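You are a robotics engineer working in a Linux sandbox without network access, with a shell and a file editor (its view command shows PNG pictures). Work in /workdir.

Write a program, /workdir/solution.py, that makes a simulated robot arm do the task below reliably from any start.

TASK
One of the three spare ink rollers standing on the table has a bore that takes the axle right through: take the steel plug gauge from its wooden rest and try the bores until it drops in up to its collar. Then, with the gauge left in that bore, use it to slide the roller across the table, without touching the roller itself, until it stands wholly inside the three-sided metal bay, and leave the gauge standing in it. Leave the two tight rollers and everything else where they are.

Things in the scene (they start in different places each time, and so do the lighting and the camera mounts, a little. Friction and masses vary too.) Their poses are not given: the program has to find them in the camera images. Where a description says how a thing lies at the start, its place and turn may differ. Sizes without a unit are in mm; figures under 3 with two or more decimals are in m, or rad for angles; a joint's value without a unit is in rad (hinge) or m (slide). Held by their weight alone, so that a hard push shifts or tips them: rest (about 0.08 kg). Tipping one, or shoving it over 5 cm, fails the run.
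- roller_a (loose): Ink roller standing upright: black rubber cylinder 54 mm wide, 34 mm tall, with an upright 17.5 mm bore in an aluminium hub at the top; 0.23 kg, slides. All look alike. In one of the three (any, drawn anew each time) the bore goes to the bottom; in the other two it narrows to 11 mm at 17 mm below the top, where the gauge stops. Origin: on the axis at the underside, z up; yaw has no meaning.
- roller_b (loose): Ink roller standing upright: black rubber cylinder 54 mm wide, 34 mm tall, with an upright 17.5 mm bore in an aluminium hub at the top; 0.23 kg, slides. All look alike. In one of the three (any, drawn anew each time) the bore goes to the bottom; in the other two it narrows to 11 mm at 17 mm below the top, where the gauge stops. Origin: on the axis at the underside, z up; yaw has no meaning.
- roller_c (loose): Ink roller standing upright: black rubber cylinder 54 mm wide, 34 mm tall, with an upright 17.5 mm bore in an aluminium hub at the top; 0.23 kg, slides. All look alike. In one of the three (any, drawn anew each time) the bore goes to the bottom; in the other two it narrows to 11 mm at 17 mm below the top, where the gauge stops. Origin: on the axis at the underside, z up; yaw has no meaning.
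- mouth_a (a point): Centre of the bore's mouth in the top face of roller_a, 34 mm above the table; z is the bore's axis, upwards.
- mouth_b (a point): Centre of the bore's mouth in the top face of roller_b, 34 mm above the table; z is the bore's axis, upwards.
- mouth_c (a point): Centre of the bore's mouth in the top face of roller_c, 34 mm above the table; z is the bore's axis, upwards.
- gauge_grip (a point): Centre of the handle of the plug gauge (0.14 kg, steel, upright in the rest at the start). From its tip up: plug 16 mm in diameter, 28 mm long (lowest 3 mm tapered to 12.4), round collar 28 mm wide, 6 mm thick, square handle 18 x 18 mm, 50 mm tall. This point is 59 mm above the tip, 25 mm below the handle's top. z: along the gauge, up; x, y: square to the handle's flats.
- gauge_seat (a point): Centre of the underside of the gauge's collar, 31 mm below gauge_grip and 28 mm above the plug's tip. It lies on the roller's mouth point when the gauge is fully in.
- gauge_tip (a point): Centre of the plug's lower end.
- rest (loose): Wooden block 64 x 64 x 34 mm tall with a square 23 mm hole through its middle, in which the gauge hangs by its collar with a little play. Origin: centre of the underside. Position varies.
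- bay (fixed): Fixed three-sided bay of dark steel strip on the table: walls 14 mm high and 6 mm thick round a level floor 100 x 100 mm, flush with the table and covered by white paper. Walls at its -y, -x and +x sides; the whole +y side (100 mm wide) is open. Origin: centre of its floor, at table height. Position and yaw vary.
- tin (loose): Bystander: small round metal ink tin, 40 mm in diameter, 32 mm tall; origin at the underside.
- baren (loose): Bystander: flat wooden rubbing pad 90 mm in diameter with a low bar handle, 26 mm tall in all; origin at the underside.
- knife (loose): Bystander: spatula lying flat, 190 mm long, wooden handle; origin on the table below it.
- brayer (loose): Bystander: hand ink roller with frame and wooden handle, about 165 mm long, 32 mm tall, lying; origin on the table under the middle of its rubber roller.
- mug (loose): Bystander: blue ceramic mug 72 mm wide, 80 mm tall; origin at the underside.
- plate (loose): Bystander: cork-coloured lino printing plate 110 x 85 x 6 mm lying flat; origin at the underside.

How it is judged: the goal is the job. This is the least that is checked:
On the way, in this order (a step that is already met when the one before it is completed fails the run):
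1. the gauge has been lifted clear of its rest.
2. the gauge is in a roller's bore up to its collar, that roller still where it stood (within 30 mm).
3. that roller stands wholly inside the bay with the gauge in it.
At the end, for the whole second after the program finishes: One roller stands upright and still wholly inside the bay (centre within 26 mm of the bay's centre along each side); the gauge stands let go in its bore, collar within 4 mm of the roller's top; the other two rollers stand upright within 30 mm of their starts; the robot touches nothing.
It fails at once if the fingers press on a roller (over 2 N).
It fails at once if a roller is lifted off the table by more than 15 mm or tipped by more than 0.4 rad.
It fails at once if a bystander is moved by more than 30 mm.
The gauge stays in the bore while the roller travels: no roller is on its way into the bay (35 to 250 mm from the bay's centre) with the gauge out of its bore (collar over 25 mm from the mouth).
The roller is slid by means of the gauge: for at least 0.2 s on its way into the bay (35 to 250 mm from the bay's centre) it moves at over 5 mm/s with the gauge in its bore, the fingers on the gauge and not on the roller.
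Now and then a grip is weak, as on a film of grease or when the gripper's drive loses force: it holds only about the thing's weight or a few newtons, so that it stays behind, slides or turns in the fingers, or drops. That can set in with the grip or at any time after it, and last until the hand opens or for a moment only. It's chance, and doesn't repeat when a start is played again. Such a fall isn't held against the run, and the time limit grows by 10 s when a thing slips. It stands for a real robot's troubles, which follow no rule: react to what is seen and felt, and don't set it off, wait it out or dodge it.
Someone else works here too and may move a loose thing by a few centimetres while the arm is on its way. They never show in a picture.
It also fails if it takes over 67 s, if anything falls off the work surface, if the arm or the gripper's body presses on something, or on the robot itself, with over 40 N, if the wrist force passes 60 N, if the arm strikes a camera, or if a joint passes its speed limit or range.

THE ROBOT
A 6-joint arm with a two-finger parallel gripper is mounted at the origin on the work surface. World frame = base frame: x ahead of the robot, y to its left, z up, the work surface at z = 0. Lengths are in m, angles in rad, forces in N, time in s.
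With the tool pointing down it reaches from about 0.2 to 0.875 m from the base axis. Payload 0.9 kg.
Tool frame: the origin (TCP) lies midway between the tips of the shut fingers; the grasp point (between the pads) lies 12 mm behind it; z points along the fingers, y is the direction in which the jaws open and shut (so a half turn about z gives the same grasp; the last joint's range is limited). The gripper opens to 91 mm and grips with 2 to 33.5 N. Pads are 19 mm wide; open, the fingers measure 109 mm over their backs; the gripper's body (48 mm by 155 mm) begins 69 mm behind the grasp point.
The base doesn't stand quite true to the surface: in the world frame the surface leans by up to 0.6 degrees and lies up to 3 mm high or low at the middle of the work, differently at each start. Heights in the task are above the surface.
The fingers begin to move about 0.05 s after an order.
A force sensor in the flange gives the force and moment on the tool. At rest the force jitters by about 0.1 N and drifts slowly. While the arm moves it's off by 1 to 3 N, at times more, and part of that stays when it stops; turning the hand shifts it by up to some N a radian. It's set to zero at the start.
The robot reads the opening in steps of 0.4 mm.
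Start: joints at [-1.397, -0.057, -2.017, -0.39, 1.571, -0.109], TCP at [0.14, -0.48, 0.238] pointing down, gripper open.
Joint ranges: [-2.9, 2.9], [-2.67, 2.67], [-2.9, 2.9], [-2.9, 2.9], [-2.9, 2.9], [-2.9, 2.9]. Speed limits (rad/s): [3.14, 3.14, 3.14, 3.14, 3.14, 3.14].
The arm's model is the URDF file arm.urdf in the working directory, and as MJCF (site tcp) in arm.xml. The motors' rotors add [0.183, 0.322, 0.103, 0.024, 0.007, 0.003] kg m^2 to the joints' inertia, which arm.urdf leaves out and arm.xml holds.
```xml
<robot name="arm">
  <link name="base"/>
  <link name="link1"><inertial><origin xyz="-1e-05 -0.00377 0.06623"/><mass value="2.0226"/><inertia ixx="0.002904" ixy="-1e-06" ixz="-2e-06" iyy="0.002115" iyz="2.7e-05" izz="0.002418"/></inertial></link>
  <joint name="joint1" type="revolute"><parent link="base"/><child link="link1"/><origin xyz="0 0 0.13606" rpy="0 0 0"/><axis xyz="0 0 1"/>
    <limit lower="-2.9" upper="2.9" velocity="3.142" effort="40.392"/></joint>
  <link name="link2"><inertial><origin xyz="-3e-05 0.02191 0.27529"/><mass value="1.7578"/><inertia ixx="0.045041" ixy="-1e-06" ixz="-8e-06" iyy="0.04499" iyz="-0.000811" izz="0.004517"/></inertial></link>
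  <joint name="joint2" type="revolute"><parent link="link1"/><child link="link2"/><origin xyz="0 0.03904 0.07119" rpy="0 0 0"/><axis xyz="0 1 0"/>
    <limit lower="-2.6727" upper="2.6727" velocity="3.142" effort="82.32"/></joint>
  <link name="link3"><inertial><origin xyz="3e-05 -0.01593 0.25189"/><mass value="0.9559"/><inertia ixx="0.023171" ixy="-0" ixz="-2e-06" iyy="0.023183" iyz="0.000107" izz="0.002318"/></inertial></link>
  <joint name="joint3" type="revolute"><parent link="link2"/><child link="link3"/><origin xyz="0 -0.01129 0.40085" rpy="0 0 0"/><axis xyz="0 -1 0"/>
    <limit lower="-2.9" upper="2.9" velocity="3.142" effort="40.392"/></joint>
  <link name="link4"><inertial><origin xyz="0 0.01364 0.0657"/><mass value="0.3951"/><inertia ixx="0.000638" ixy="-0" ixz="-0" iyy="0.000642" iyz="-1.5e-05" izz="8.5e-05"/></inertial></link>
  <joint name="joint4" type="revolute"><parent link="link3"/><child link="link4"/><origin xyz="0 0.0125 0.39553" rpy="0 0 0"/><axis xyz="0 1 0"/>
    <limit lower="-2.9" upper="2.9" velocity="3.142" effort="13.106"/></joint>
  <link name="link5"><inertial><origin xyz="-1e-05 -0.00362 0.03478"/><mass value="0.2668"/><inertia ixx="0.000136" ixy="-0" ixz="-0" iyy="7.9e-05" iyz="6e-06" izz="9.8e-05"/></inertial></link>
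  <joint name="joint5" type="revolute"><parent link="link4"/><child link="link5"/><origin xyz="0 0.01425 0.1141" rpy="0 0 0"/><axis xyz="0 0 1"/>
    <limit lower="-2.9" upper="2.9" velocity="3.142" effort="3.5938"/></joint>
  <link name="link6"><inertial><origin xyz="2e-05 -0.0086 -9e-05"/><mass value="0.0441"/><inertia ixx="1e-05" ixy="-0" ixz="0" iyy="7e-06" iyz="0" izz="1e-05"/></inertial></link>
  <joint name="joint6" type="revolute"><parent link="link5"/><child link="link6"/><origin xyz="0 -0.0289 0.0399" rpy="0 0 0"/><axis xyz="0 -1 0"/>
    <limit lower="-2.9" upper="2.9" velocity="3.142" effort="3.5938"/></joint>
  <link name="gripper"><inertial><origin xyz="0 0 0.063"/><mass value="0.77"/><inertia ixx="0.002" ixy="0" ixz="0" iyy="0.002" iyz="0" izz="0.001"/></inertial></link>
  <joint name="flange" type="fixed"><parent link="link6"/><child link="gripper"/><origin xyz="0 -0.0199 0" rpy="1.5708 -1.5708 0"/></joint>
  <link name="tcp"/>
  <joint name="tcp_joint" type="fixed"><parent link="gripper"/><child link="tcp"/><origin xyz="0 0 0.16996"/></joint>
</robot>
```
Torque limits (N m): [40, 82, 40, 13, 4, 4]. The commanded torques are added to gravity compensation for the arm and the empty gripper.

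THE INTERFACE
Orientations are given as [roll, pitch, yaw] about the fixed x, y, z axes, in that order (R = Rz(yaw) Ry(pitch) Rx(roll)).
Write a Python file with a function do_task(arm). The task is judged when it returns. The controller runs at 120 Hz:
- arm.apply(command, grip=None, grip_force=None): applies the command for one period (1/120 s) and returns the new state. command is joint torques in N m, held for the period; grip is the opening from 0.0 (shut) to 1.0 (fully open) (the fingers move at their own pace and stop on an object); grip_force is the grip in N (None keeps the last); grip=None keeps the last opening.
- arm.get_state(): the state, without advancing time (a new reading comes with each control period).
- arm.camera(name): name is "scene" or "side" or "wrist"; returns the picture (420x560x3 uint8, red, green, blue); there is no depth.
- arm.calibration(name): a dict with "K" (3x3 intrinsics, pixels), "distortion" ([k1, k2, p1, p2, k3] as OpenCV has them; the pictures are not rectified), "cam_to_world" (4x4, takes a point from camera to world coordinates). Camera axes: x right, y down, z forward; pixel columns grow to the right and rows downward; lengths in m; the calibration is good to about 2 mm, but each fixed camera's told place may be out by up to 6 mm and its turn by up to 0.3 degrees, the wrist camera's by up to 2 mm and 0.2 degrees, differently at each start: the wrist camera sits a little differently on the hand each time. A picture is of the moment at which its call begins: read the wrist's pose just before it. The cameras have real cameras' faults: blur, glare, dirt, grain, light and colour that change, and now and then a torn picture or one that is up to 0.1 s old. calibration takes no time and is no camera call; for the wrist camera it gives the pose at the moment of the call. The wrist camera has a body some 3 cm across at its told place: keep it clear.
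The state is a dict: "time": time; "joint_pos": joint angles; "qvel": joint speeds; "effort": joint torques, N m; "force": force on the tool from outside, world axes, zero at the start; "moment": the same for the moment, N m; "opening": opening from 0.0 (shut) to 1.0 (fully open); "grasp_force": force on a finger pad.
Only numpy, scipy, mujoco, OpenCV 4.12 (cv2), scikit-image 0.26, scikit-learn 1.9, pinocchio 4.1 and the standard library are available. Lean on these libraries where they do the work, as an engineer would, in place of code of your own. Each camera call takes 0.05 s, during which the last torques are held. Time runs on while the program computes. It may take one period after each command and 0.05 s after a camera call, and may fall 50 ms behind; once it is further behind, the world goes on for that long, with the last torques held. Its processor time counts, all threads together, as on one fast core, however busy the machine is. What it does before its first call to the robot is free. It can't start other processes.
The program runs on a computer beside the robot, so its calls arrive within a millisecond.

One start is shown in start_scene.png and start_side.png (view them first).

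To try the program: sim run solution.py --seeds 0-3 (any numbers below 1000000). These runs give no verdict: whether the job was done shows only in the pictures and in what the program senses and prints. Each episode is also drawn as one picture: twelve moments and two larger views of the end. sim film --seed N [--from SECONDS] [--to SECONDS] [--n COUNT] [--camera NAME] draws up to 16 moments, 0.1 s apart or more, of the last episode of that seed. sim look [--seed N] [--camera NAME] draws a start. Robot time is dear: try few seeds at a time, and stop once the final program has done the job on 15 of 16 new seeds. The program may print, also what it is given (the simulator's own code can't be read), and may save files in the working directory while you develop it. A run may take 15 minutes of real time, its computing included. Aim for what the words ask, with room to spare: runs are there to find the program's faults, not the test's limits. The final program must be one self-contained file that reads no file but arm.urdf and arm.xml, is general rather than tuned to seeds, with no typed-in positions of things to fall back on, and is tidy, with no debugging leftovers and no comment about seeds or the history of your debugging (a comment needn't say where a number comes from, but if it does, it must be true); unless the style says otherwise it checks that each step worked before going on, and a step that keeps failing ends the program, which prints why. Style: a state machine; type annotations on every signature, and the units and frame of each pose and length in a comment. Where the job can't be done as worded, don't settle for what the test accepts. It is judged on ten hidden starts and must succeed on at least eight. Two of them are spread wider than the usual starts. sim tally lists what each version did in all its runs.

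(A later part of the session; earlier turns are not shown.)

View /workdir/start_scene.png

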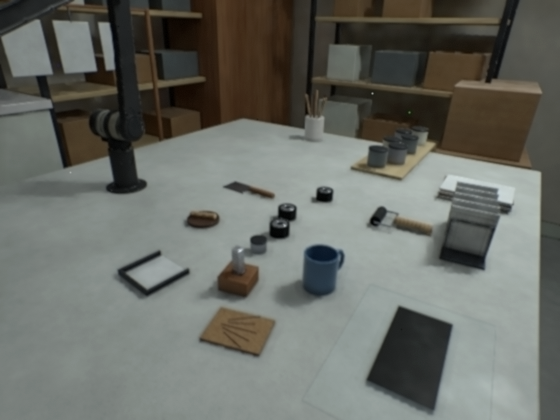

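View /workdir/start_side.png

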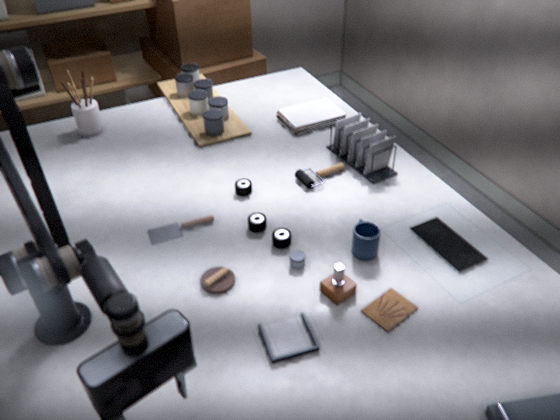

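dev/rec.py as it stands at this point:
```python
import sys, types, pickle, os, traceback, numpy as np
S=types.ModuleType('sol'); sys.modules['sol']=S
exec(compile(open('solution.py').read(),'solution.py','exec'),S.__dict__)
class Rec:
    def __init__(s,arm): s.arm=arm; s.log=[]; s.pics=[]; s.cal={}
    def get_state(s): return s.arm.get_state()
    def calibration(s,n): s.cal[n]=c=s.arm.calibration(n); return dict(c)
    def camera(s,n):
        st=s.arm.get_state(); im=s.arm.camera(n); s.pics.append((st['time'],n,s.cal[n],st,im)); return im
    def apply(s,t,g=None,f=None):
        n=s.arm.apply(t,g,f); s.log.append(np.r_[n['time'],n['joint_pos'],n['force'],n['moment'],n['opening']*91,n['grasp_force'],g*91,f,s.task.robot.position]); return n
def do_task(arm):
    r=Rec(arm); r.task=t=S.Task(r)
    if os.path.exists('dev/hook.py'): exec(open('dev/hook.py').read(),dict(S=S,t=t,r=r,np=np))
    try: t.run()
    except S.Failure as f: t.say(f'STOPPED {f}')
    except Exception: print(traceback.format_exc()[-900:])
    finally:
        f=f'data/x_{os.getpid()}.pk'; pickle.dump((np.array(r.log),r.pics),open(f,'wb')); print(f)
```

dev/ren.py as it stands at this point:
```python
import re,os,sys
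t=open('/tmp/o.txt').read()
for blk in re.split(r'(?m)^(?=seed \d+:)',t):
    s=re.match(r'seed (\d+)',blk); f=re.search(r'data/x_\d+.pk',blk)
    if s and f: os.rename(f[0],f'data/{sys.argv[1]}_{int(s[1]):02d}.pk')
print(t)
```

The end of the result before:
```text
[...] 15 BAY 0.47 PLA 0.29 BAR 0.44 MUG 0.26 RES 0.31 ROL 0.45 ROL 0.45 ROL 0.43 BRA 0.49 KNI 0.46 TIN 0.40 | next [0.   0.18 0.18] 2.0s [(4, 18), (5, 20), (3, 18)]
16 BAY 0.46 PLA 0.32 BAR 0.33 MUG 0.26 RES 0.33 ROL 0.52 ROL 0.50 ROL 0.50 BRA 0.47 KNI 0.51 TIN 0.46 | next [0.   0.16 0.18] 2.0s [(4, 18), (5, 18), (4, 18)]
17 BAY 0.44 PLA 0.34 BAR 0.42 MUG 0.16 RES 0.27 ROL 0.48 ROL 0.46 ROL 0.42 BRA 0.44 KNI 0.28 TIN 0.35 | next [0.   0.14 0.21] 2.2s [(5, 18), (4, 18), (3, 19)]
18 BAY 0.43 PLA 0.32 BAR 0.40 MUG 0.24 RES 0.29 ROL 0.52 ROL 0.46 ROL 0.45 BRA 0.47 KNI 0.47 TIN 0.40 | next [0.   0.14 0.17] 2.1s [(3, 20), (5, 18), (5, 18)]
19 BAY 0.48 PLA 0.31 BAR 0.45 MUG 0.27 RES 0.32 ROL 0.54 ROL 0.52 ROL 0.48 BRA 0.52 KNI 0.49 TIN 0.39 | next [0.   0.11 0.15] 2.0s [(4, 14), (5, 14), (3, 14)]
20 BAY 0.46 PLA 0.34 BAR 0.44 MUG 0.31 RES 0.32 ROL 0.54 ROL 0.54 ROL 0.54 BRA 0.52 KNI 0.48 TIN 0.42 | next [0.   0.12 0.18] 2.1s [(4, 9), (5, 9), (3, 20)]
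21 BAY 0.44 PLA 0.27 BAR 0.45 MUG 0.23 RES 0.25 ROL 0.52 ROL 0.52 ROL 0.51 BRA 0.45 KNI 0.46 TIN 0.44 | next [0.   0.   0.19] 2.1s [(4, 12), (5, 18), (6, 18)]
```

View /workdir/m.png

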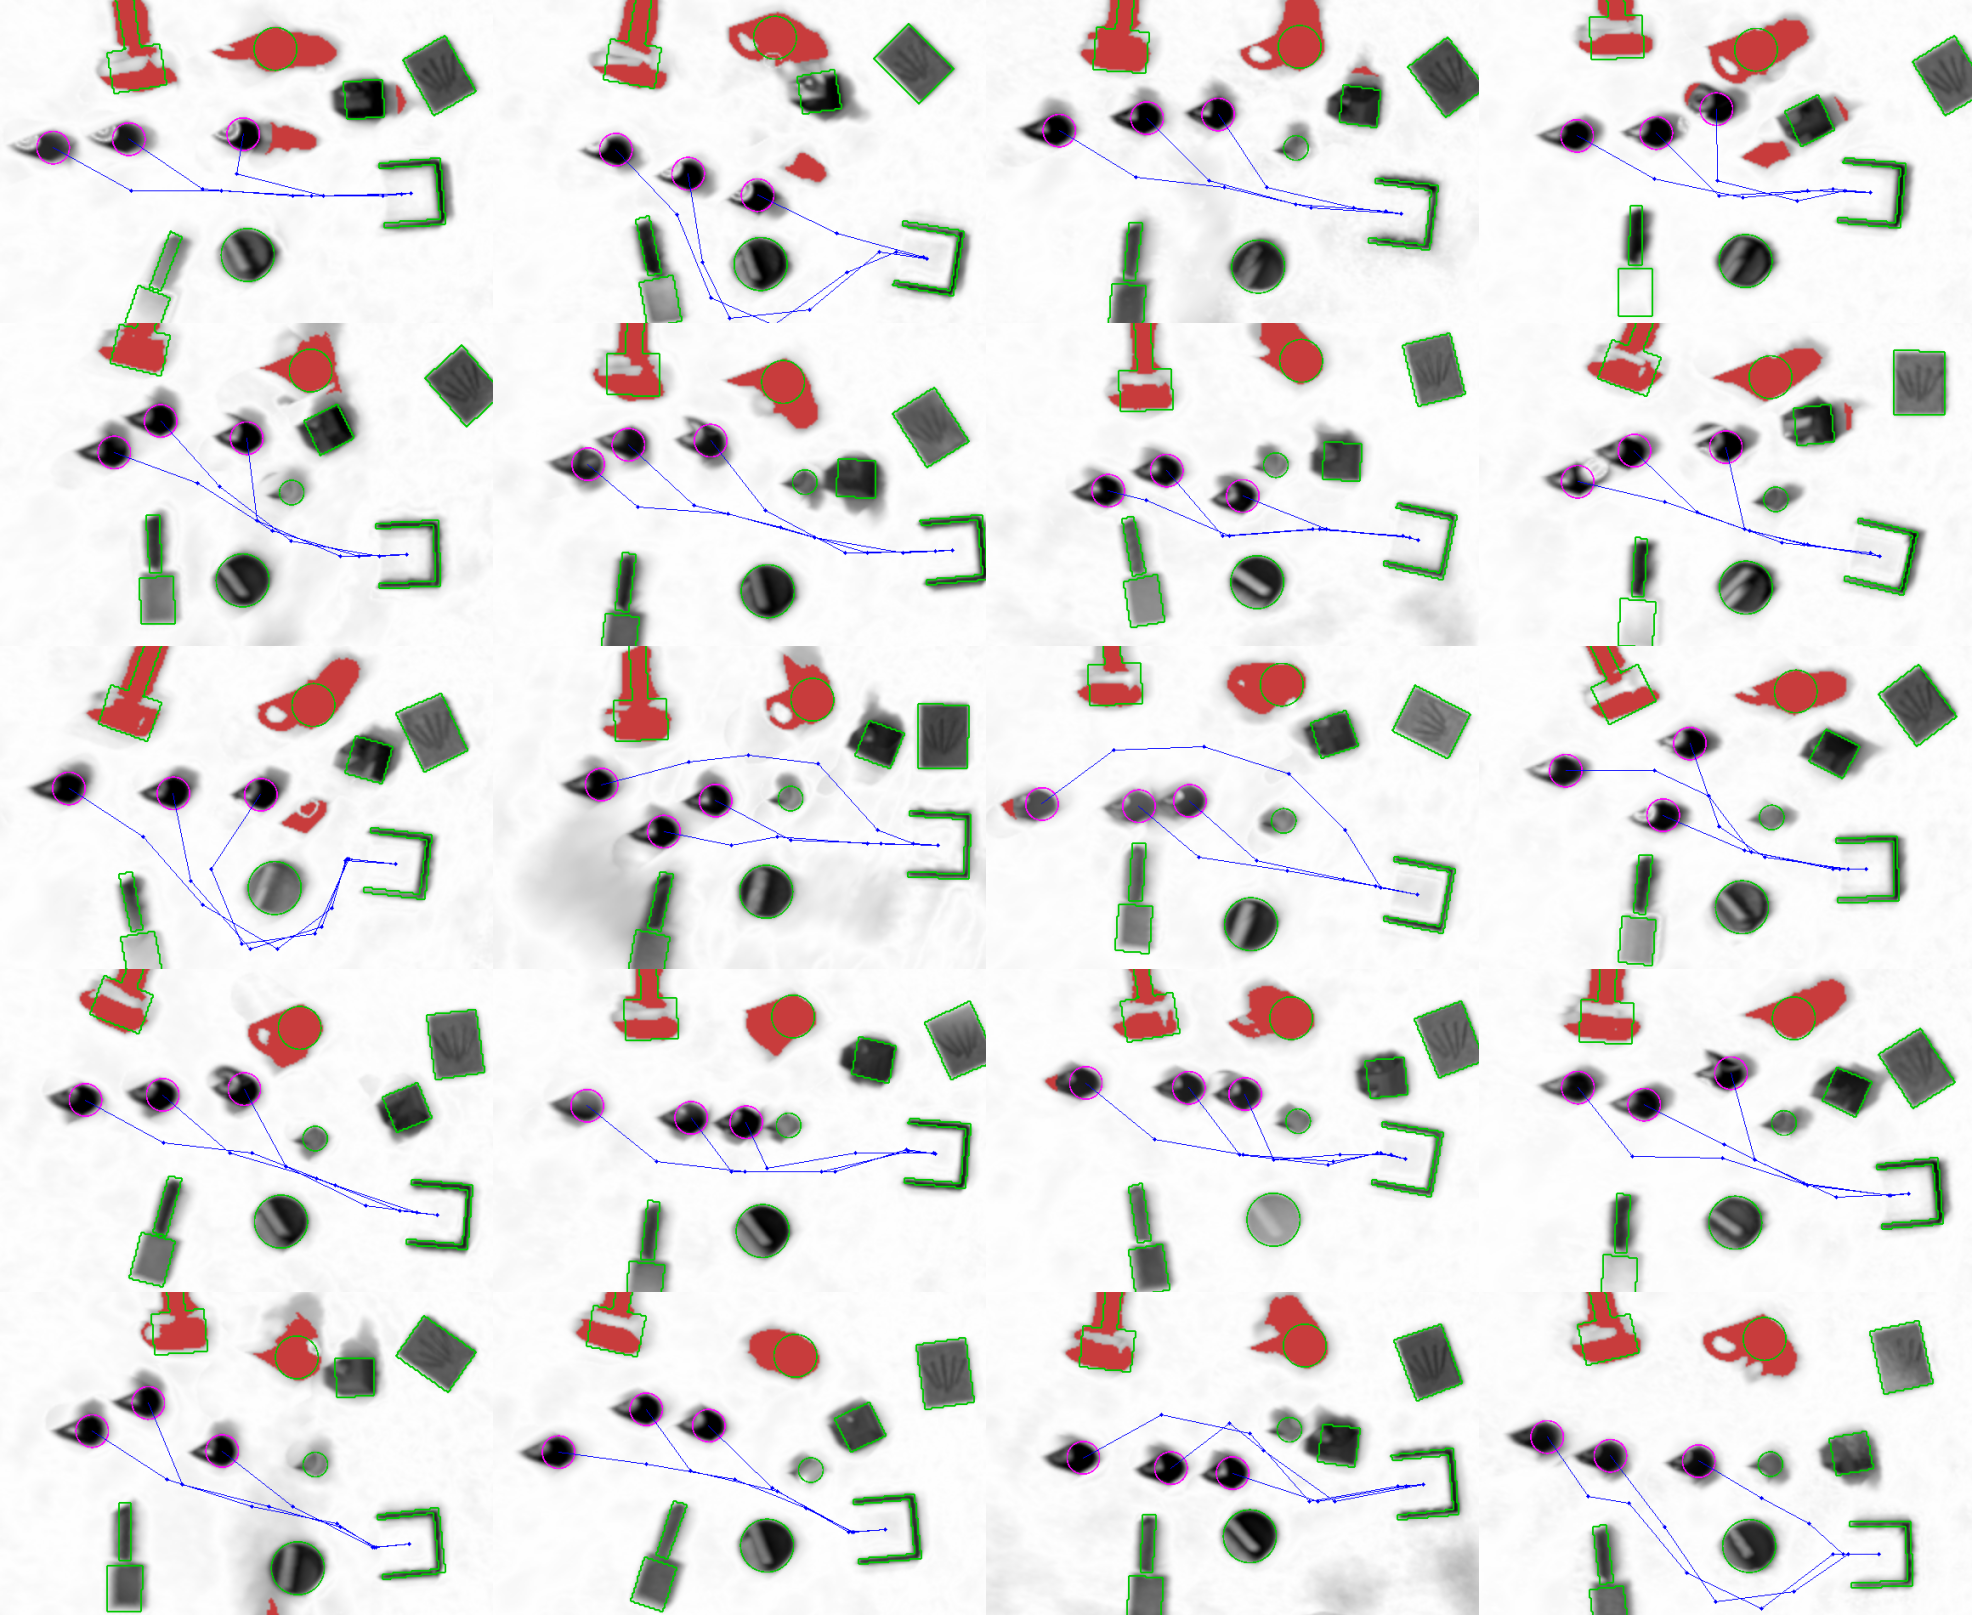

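```bash
cd /workdir; time sim run dev/rec.py --seeds 0-3 > /tmp/o.txt; python dev/ren.py a
```

```text
seed 0: ran (23.21 s, 0.98 s of it while the program computed)
  peaks (forces smoothed over 0.04 s; joint_speed as a share of its limit): {'wrist_N': 8.83, 'joint_speed': 0.74}
  printed:
      0.0 s  SURVEY
      1.2 s  FIND_GAUGE
      3.5 s  host 0.43 [ 0.0074 -0.0065  0.0128]
      3.5 s  handle 0.39 [-1.000e-04 -5.000e-04  1.224e-01]
      3.5 s  GRASP
      5.2 s  gap 0.0179
      6.1 s  seat 0.0414 in hand [-0.0002  0.    ]
      6.1 s  LIFT
      6.6 s  AIM
      7.8 s  mouth 0.49 [-0.0063  0.008 ] tip 0.24 [-0.      0.0009]
      7.8 s  PROBE
      8.7 s  hover 0.30 [ 0.0005 -0.0001]
     10.2 s  rise 0.0010 force [-4.7 -2.3 -0. ]
     10.2 s  SLIDE
     10.3 s  to [0.483 0.011]
     13.4 s  seat 0.042285841679824576 force [-3.1  0.2  8. ]
     13.6 s  SLIDE
     13.7 s  to [ 0.444 -0.085]
     16.0 s  seat 0.04178956033550049 force [-8.7  1.3  7.5]
     16.2 s  SLIDE
     16.3 s  to [ 0.438 -0.244]
     18.5 s  seat 0.04094681603728387 force [-9.4  1.   7.3]
     18.6 s  SLIDE
     18.8 s  to [ 0.438 -0.28 ]
     19.7 s  seat 0.040838224475916174 force [-9.   0.6  6.9]
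     19.8 s  SLIDE
     19.8 s  RELEASE
     21.0 s  VERIFY
     21.9 s  done: the roller stands in the bay with the gauge in it
    data/x_17766.pk
seed 1: ran (28.59 s, 1.07 s of it while the program computed)
  peaks (forces smoothed over 0.04 s; joint_speed as a share of its limit): {'wrist_N': 10.03, 'joint_speed': 0.58}
  printed:
      0.0 s  SURVEY
      1.3 s  FIND_GAUGE
      3.3 s  host 0.32 [-0.0025  0.0075  0.    ]
      3.3 s  handle 0.37 [ 0.0031 -0.0012  0.06  ]
      3.3 s  GRASP
      5.0 s  gap 0.0179
      5.8 s  seat 0.0388 in hand [-0.0007  0.    ]
      5.8 s  LIFT
      6.3 s  AIM
      8.0 s  mouth 0.23 [0.0003 0.0014] tip 0.56 [-0.0021  0.0001]
      8.0 s  PROBE
      8.8 s  hover 0.28 [0.0008 0.0022]
     10.2 s  rise 0.0114 force [3.  4.1 0.2]
     10.2 s  LIFT
     10.7 s  AIM
     11.6 s  mouth 0.24 [0.0025 0.0066] tip 0.56 [-0.0049 -0.0002]
     11.6 s  PROBE
     12.5 s  hover 0.30 [-0.0011 -0.0005]
     14.1 s  rise 0.0007 force [-0.3  3.4  1.5]
     14.1 s  SLIDE
     14.2 s  to [0.634 0.087]
     16.3 s  seat 0.03936788082004555 force [-4.7  6.3  7.2]
     16.5 s  SLIDE
     16.6 s  to [0.559 0.024]
     19.2 s  seat 0.039942340406822374 force [-1.5  3.8  9.2]
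     19.4 s  SLIDE
     19.5 s  to [ 0.442 -0.057]
     21.3 s  seat 0.04093132614537484 force [-1.7  3.8  9. ]
     21.4 s  SLIDE
     21.6 s  to [ 0.385 -0.15 ]
     23.3 s  seat 0.04161450618260534 force [-2.3  6.1  8.5]
     23.4 s  SLIDE
     23.6 s  to [ 0.389 -0.208]
     25.1 s  seat 0.04162963385552074 force [-3.1  7.1  7.5]
     25.2 s  SLIDE
     25.2 s  RELEASE
     26.4 s  VERIFY
     27.3 s  done: the roller stands in the bay with the gauge in it
    data/x_17768.pk
seed 2: ran (22.15 s, 0.72 s of it while the program computed)
  peaks (forces smoothed over 0.04 s; joint_speed as a share of its limit): {'wrist_N': 9.48, 'joint_speed': 0.57}
  printed:
      0.0 s  SURVEY
      1.0 s  FIND_GAUGE
      2.9 s  host 0.45 [-0.003  -0.0062  0.    ]
      2.9 s  handle 0.40 [ 0.0003  0.0003 -0.16  ]
      2.9 s  GRASP
      4.5 s  gap 0.0179
      5.4 s  seat 0.0378 in hand [-0.0009  0.    ]
      5.4 s  LIFT
      5.9 s  AIM
      7.4 s  mouth 0.47 [-0.0014 -0.0002] tip 0.25 [-0.0016  0.0015]
      7.4 s  PROBE
      8.3 s  hover 0.29 [0.0005 0.    ]
      9.8 s  rise 0.0014 force [0.1 1.2 0.1]
      9.8 s  SLIDE
     10.0 s  to [0.538 0.044]
     12.4 s  seat 0.039210791019577446 force [-4.7  0.7  7.8]
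     12.6 s  SLIDE
     12.8 s  to [ 0.499 -0.109]
     16.2 s  seat 0.038064097940417485 force [-4.6  2.9  7.3]
     16.4 s  SLIDE
     16.5 s  to [ 0.504 -0.263]
     18.6 s  seat 0.03704001521255945 force [-5.   4.7  7.4]
     18.8 s  SLIDE
     18.8 s  RELEASE
     19.9 s  VERIFY
     20.9 s  done: the roller stands in the bay with the gauge in it
    data/x_17767.pk
seed 3: ran (30.88 s, 1.14 s of it while the program computed)
  peaks (forces smoothed over 0.04 s; joint_speed as a share of its limit): {'wrist_N': 10.11, 'joint_speed': 0.57}
  printed:
      0.0 s  SURVEY
      1.2 s  FIND_GAUGE
      3.2 s  host 0.45 [-0.0007  0.0016 -0.0608]
      3.2 s  handle 0.54 [ 0.0002  0.0015 -0.0664]
      3.2 s  GRASP
      4.9 s  gap 0.0179
      5.8 s  seat 0.0381 in hand [-0.0008  0.    ]
      5.8 s  LIFT
      6.3 s  AIM
      8.0 s  mouth 0.59 [-0.0025  0.0088] tip 0.31 [0.0021 0.0008]
      8.0 s  PROBE
      8.9 s  hover 0.41 [0.001  0.0002]
     10.3 s  rise 0.0089 force [-0.7 -0.3  1.4]
     10.3 s  LIFT
     10.8 s  AIM
     11.8 s  mouth 0.60 [-0.0005  0.0056] tip 0.34 [0.     0.0012]
     11.8 s  PROBE
     12.6 s  hover 0.37 [0.0003 0.    ]
     14.3 s  rise 0.0013 force [0.5 0.5 0.3]
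     14.3 s  SLIDE
     14.4 s  to [0.384 0.106]
     17.6 s  seat 0.03577797292329876 force [-4.9 -1.2  7. ]
     17.7 s  SLIDE
     17.8 s  to [0.285 0.058]
     19.5 s  seat 0.034681376623642735 force [-4.5 -0.2  6.6]
     19.6 s  SLIDE
     19.7 s  to [ 0.3   -0.083]
     22.6 s  seat 0.034308754409371534 force [-4.   2.   7.1]
     22.7 s  SLIDE
     22.8 s  to [ 0.402 -0.206]
     25.1 s  seat 0.03499102626399209 force [-6.6  4.8  8.1]
     25.2 s  SLIDE
     25.4 s  to [ 0.391 -0.29 ]
     27.3 s  seat 0.03459932599354035 force [-3.6  3.4  7.2]
     27.5 s  SLIDE
     27.5 s  RELEASE
     28.7 s  VERIFY
     29.6 s  done: the roller stands in the bay with the gauge in it
    data/x_17770.pk
seed 0 drawn, picture: /workdir/pics/film_35_0.png
seed 1 drawn, picture: /workdir/pics/film_35_1.png
seed 2 drawn, picture: /workdir/pics/film_35_2.png
seed 3 drawn, picture: /workdir/pics/film_35_3.png
4 run


real	2m19.749s
user	0m0.044s
sys	0m0.016s
```

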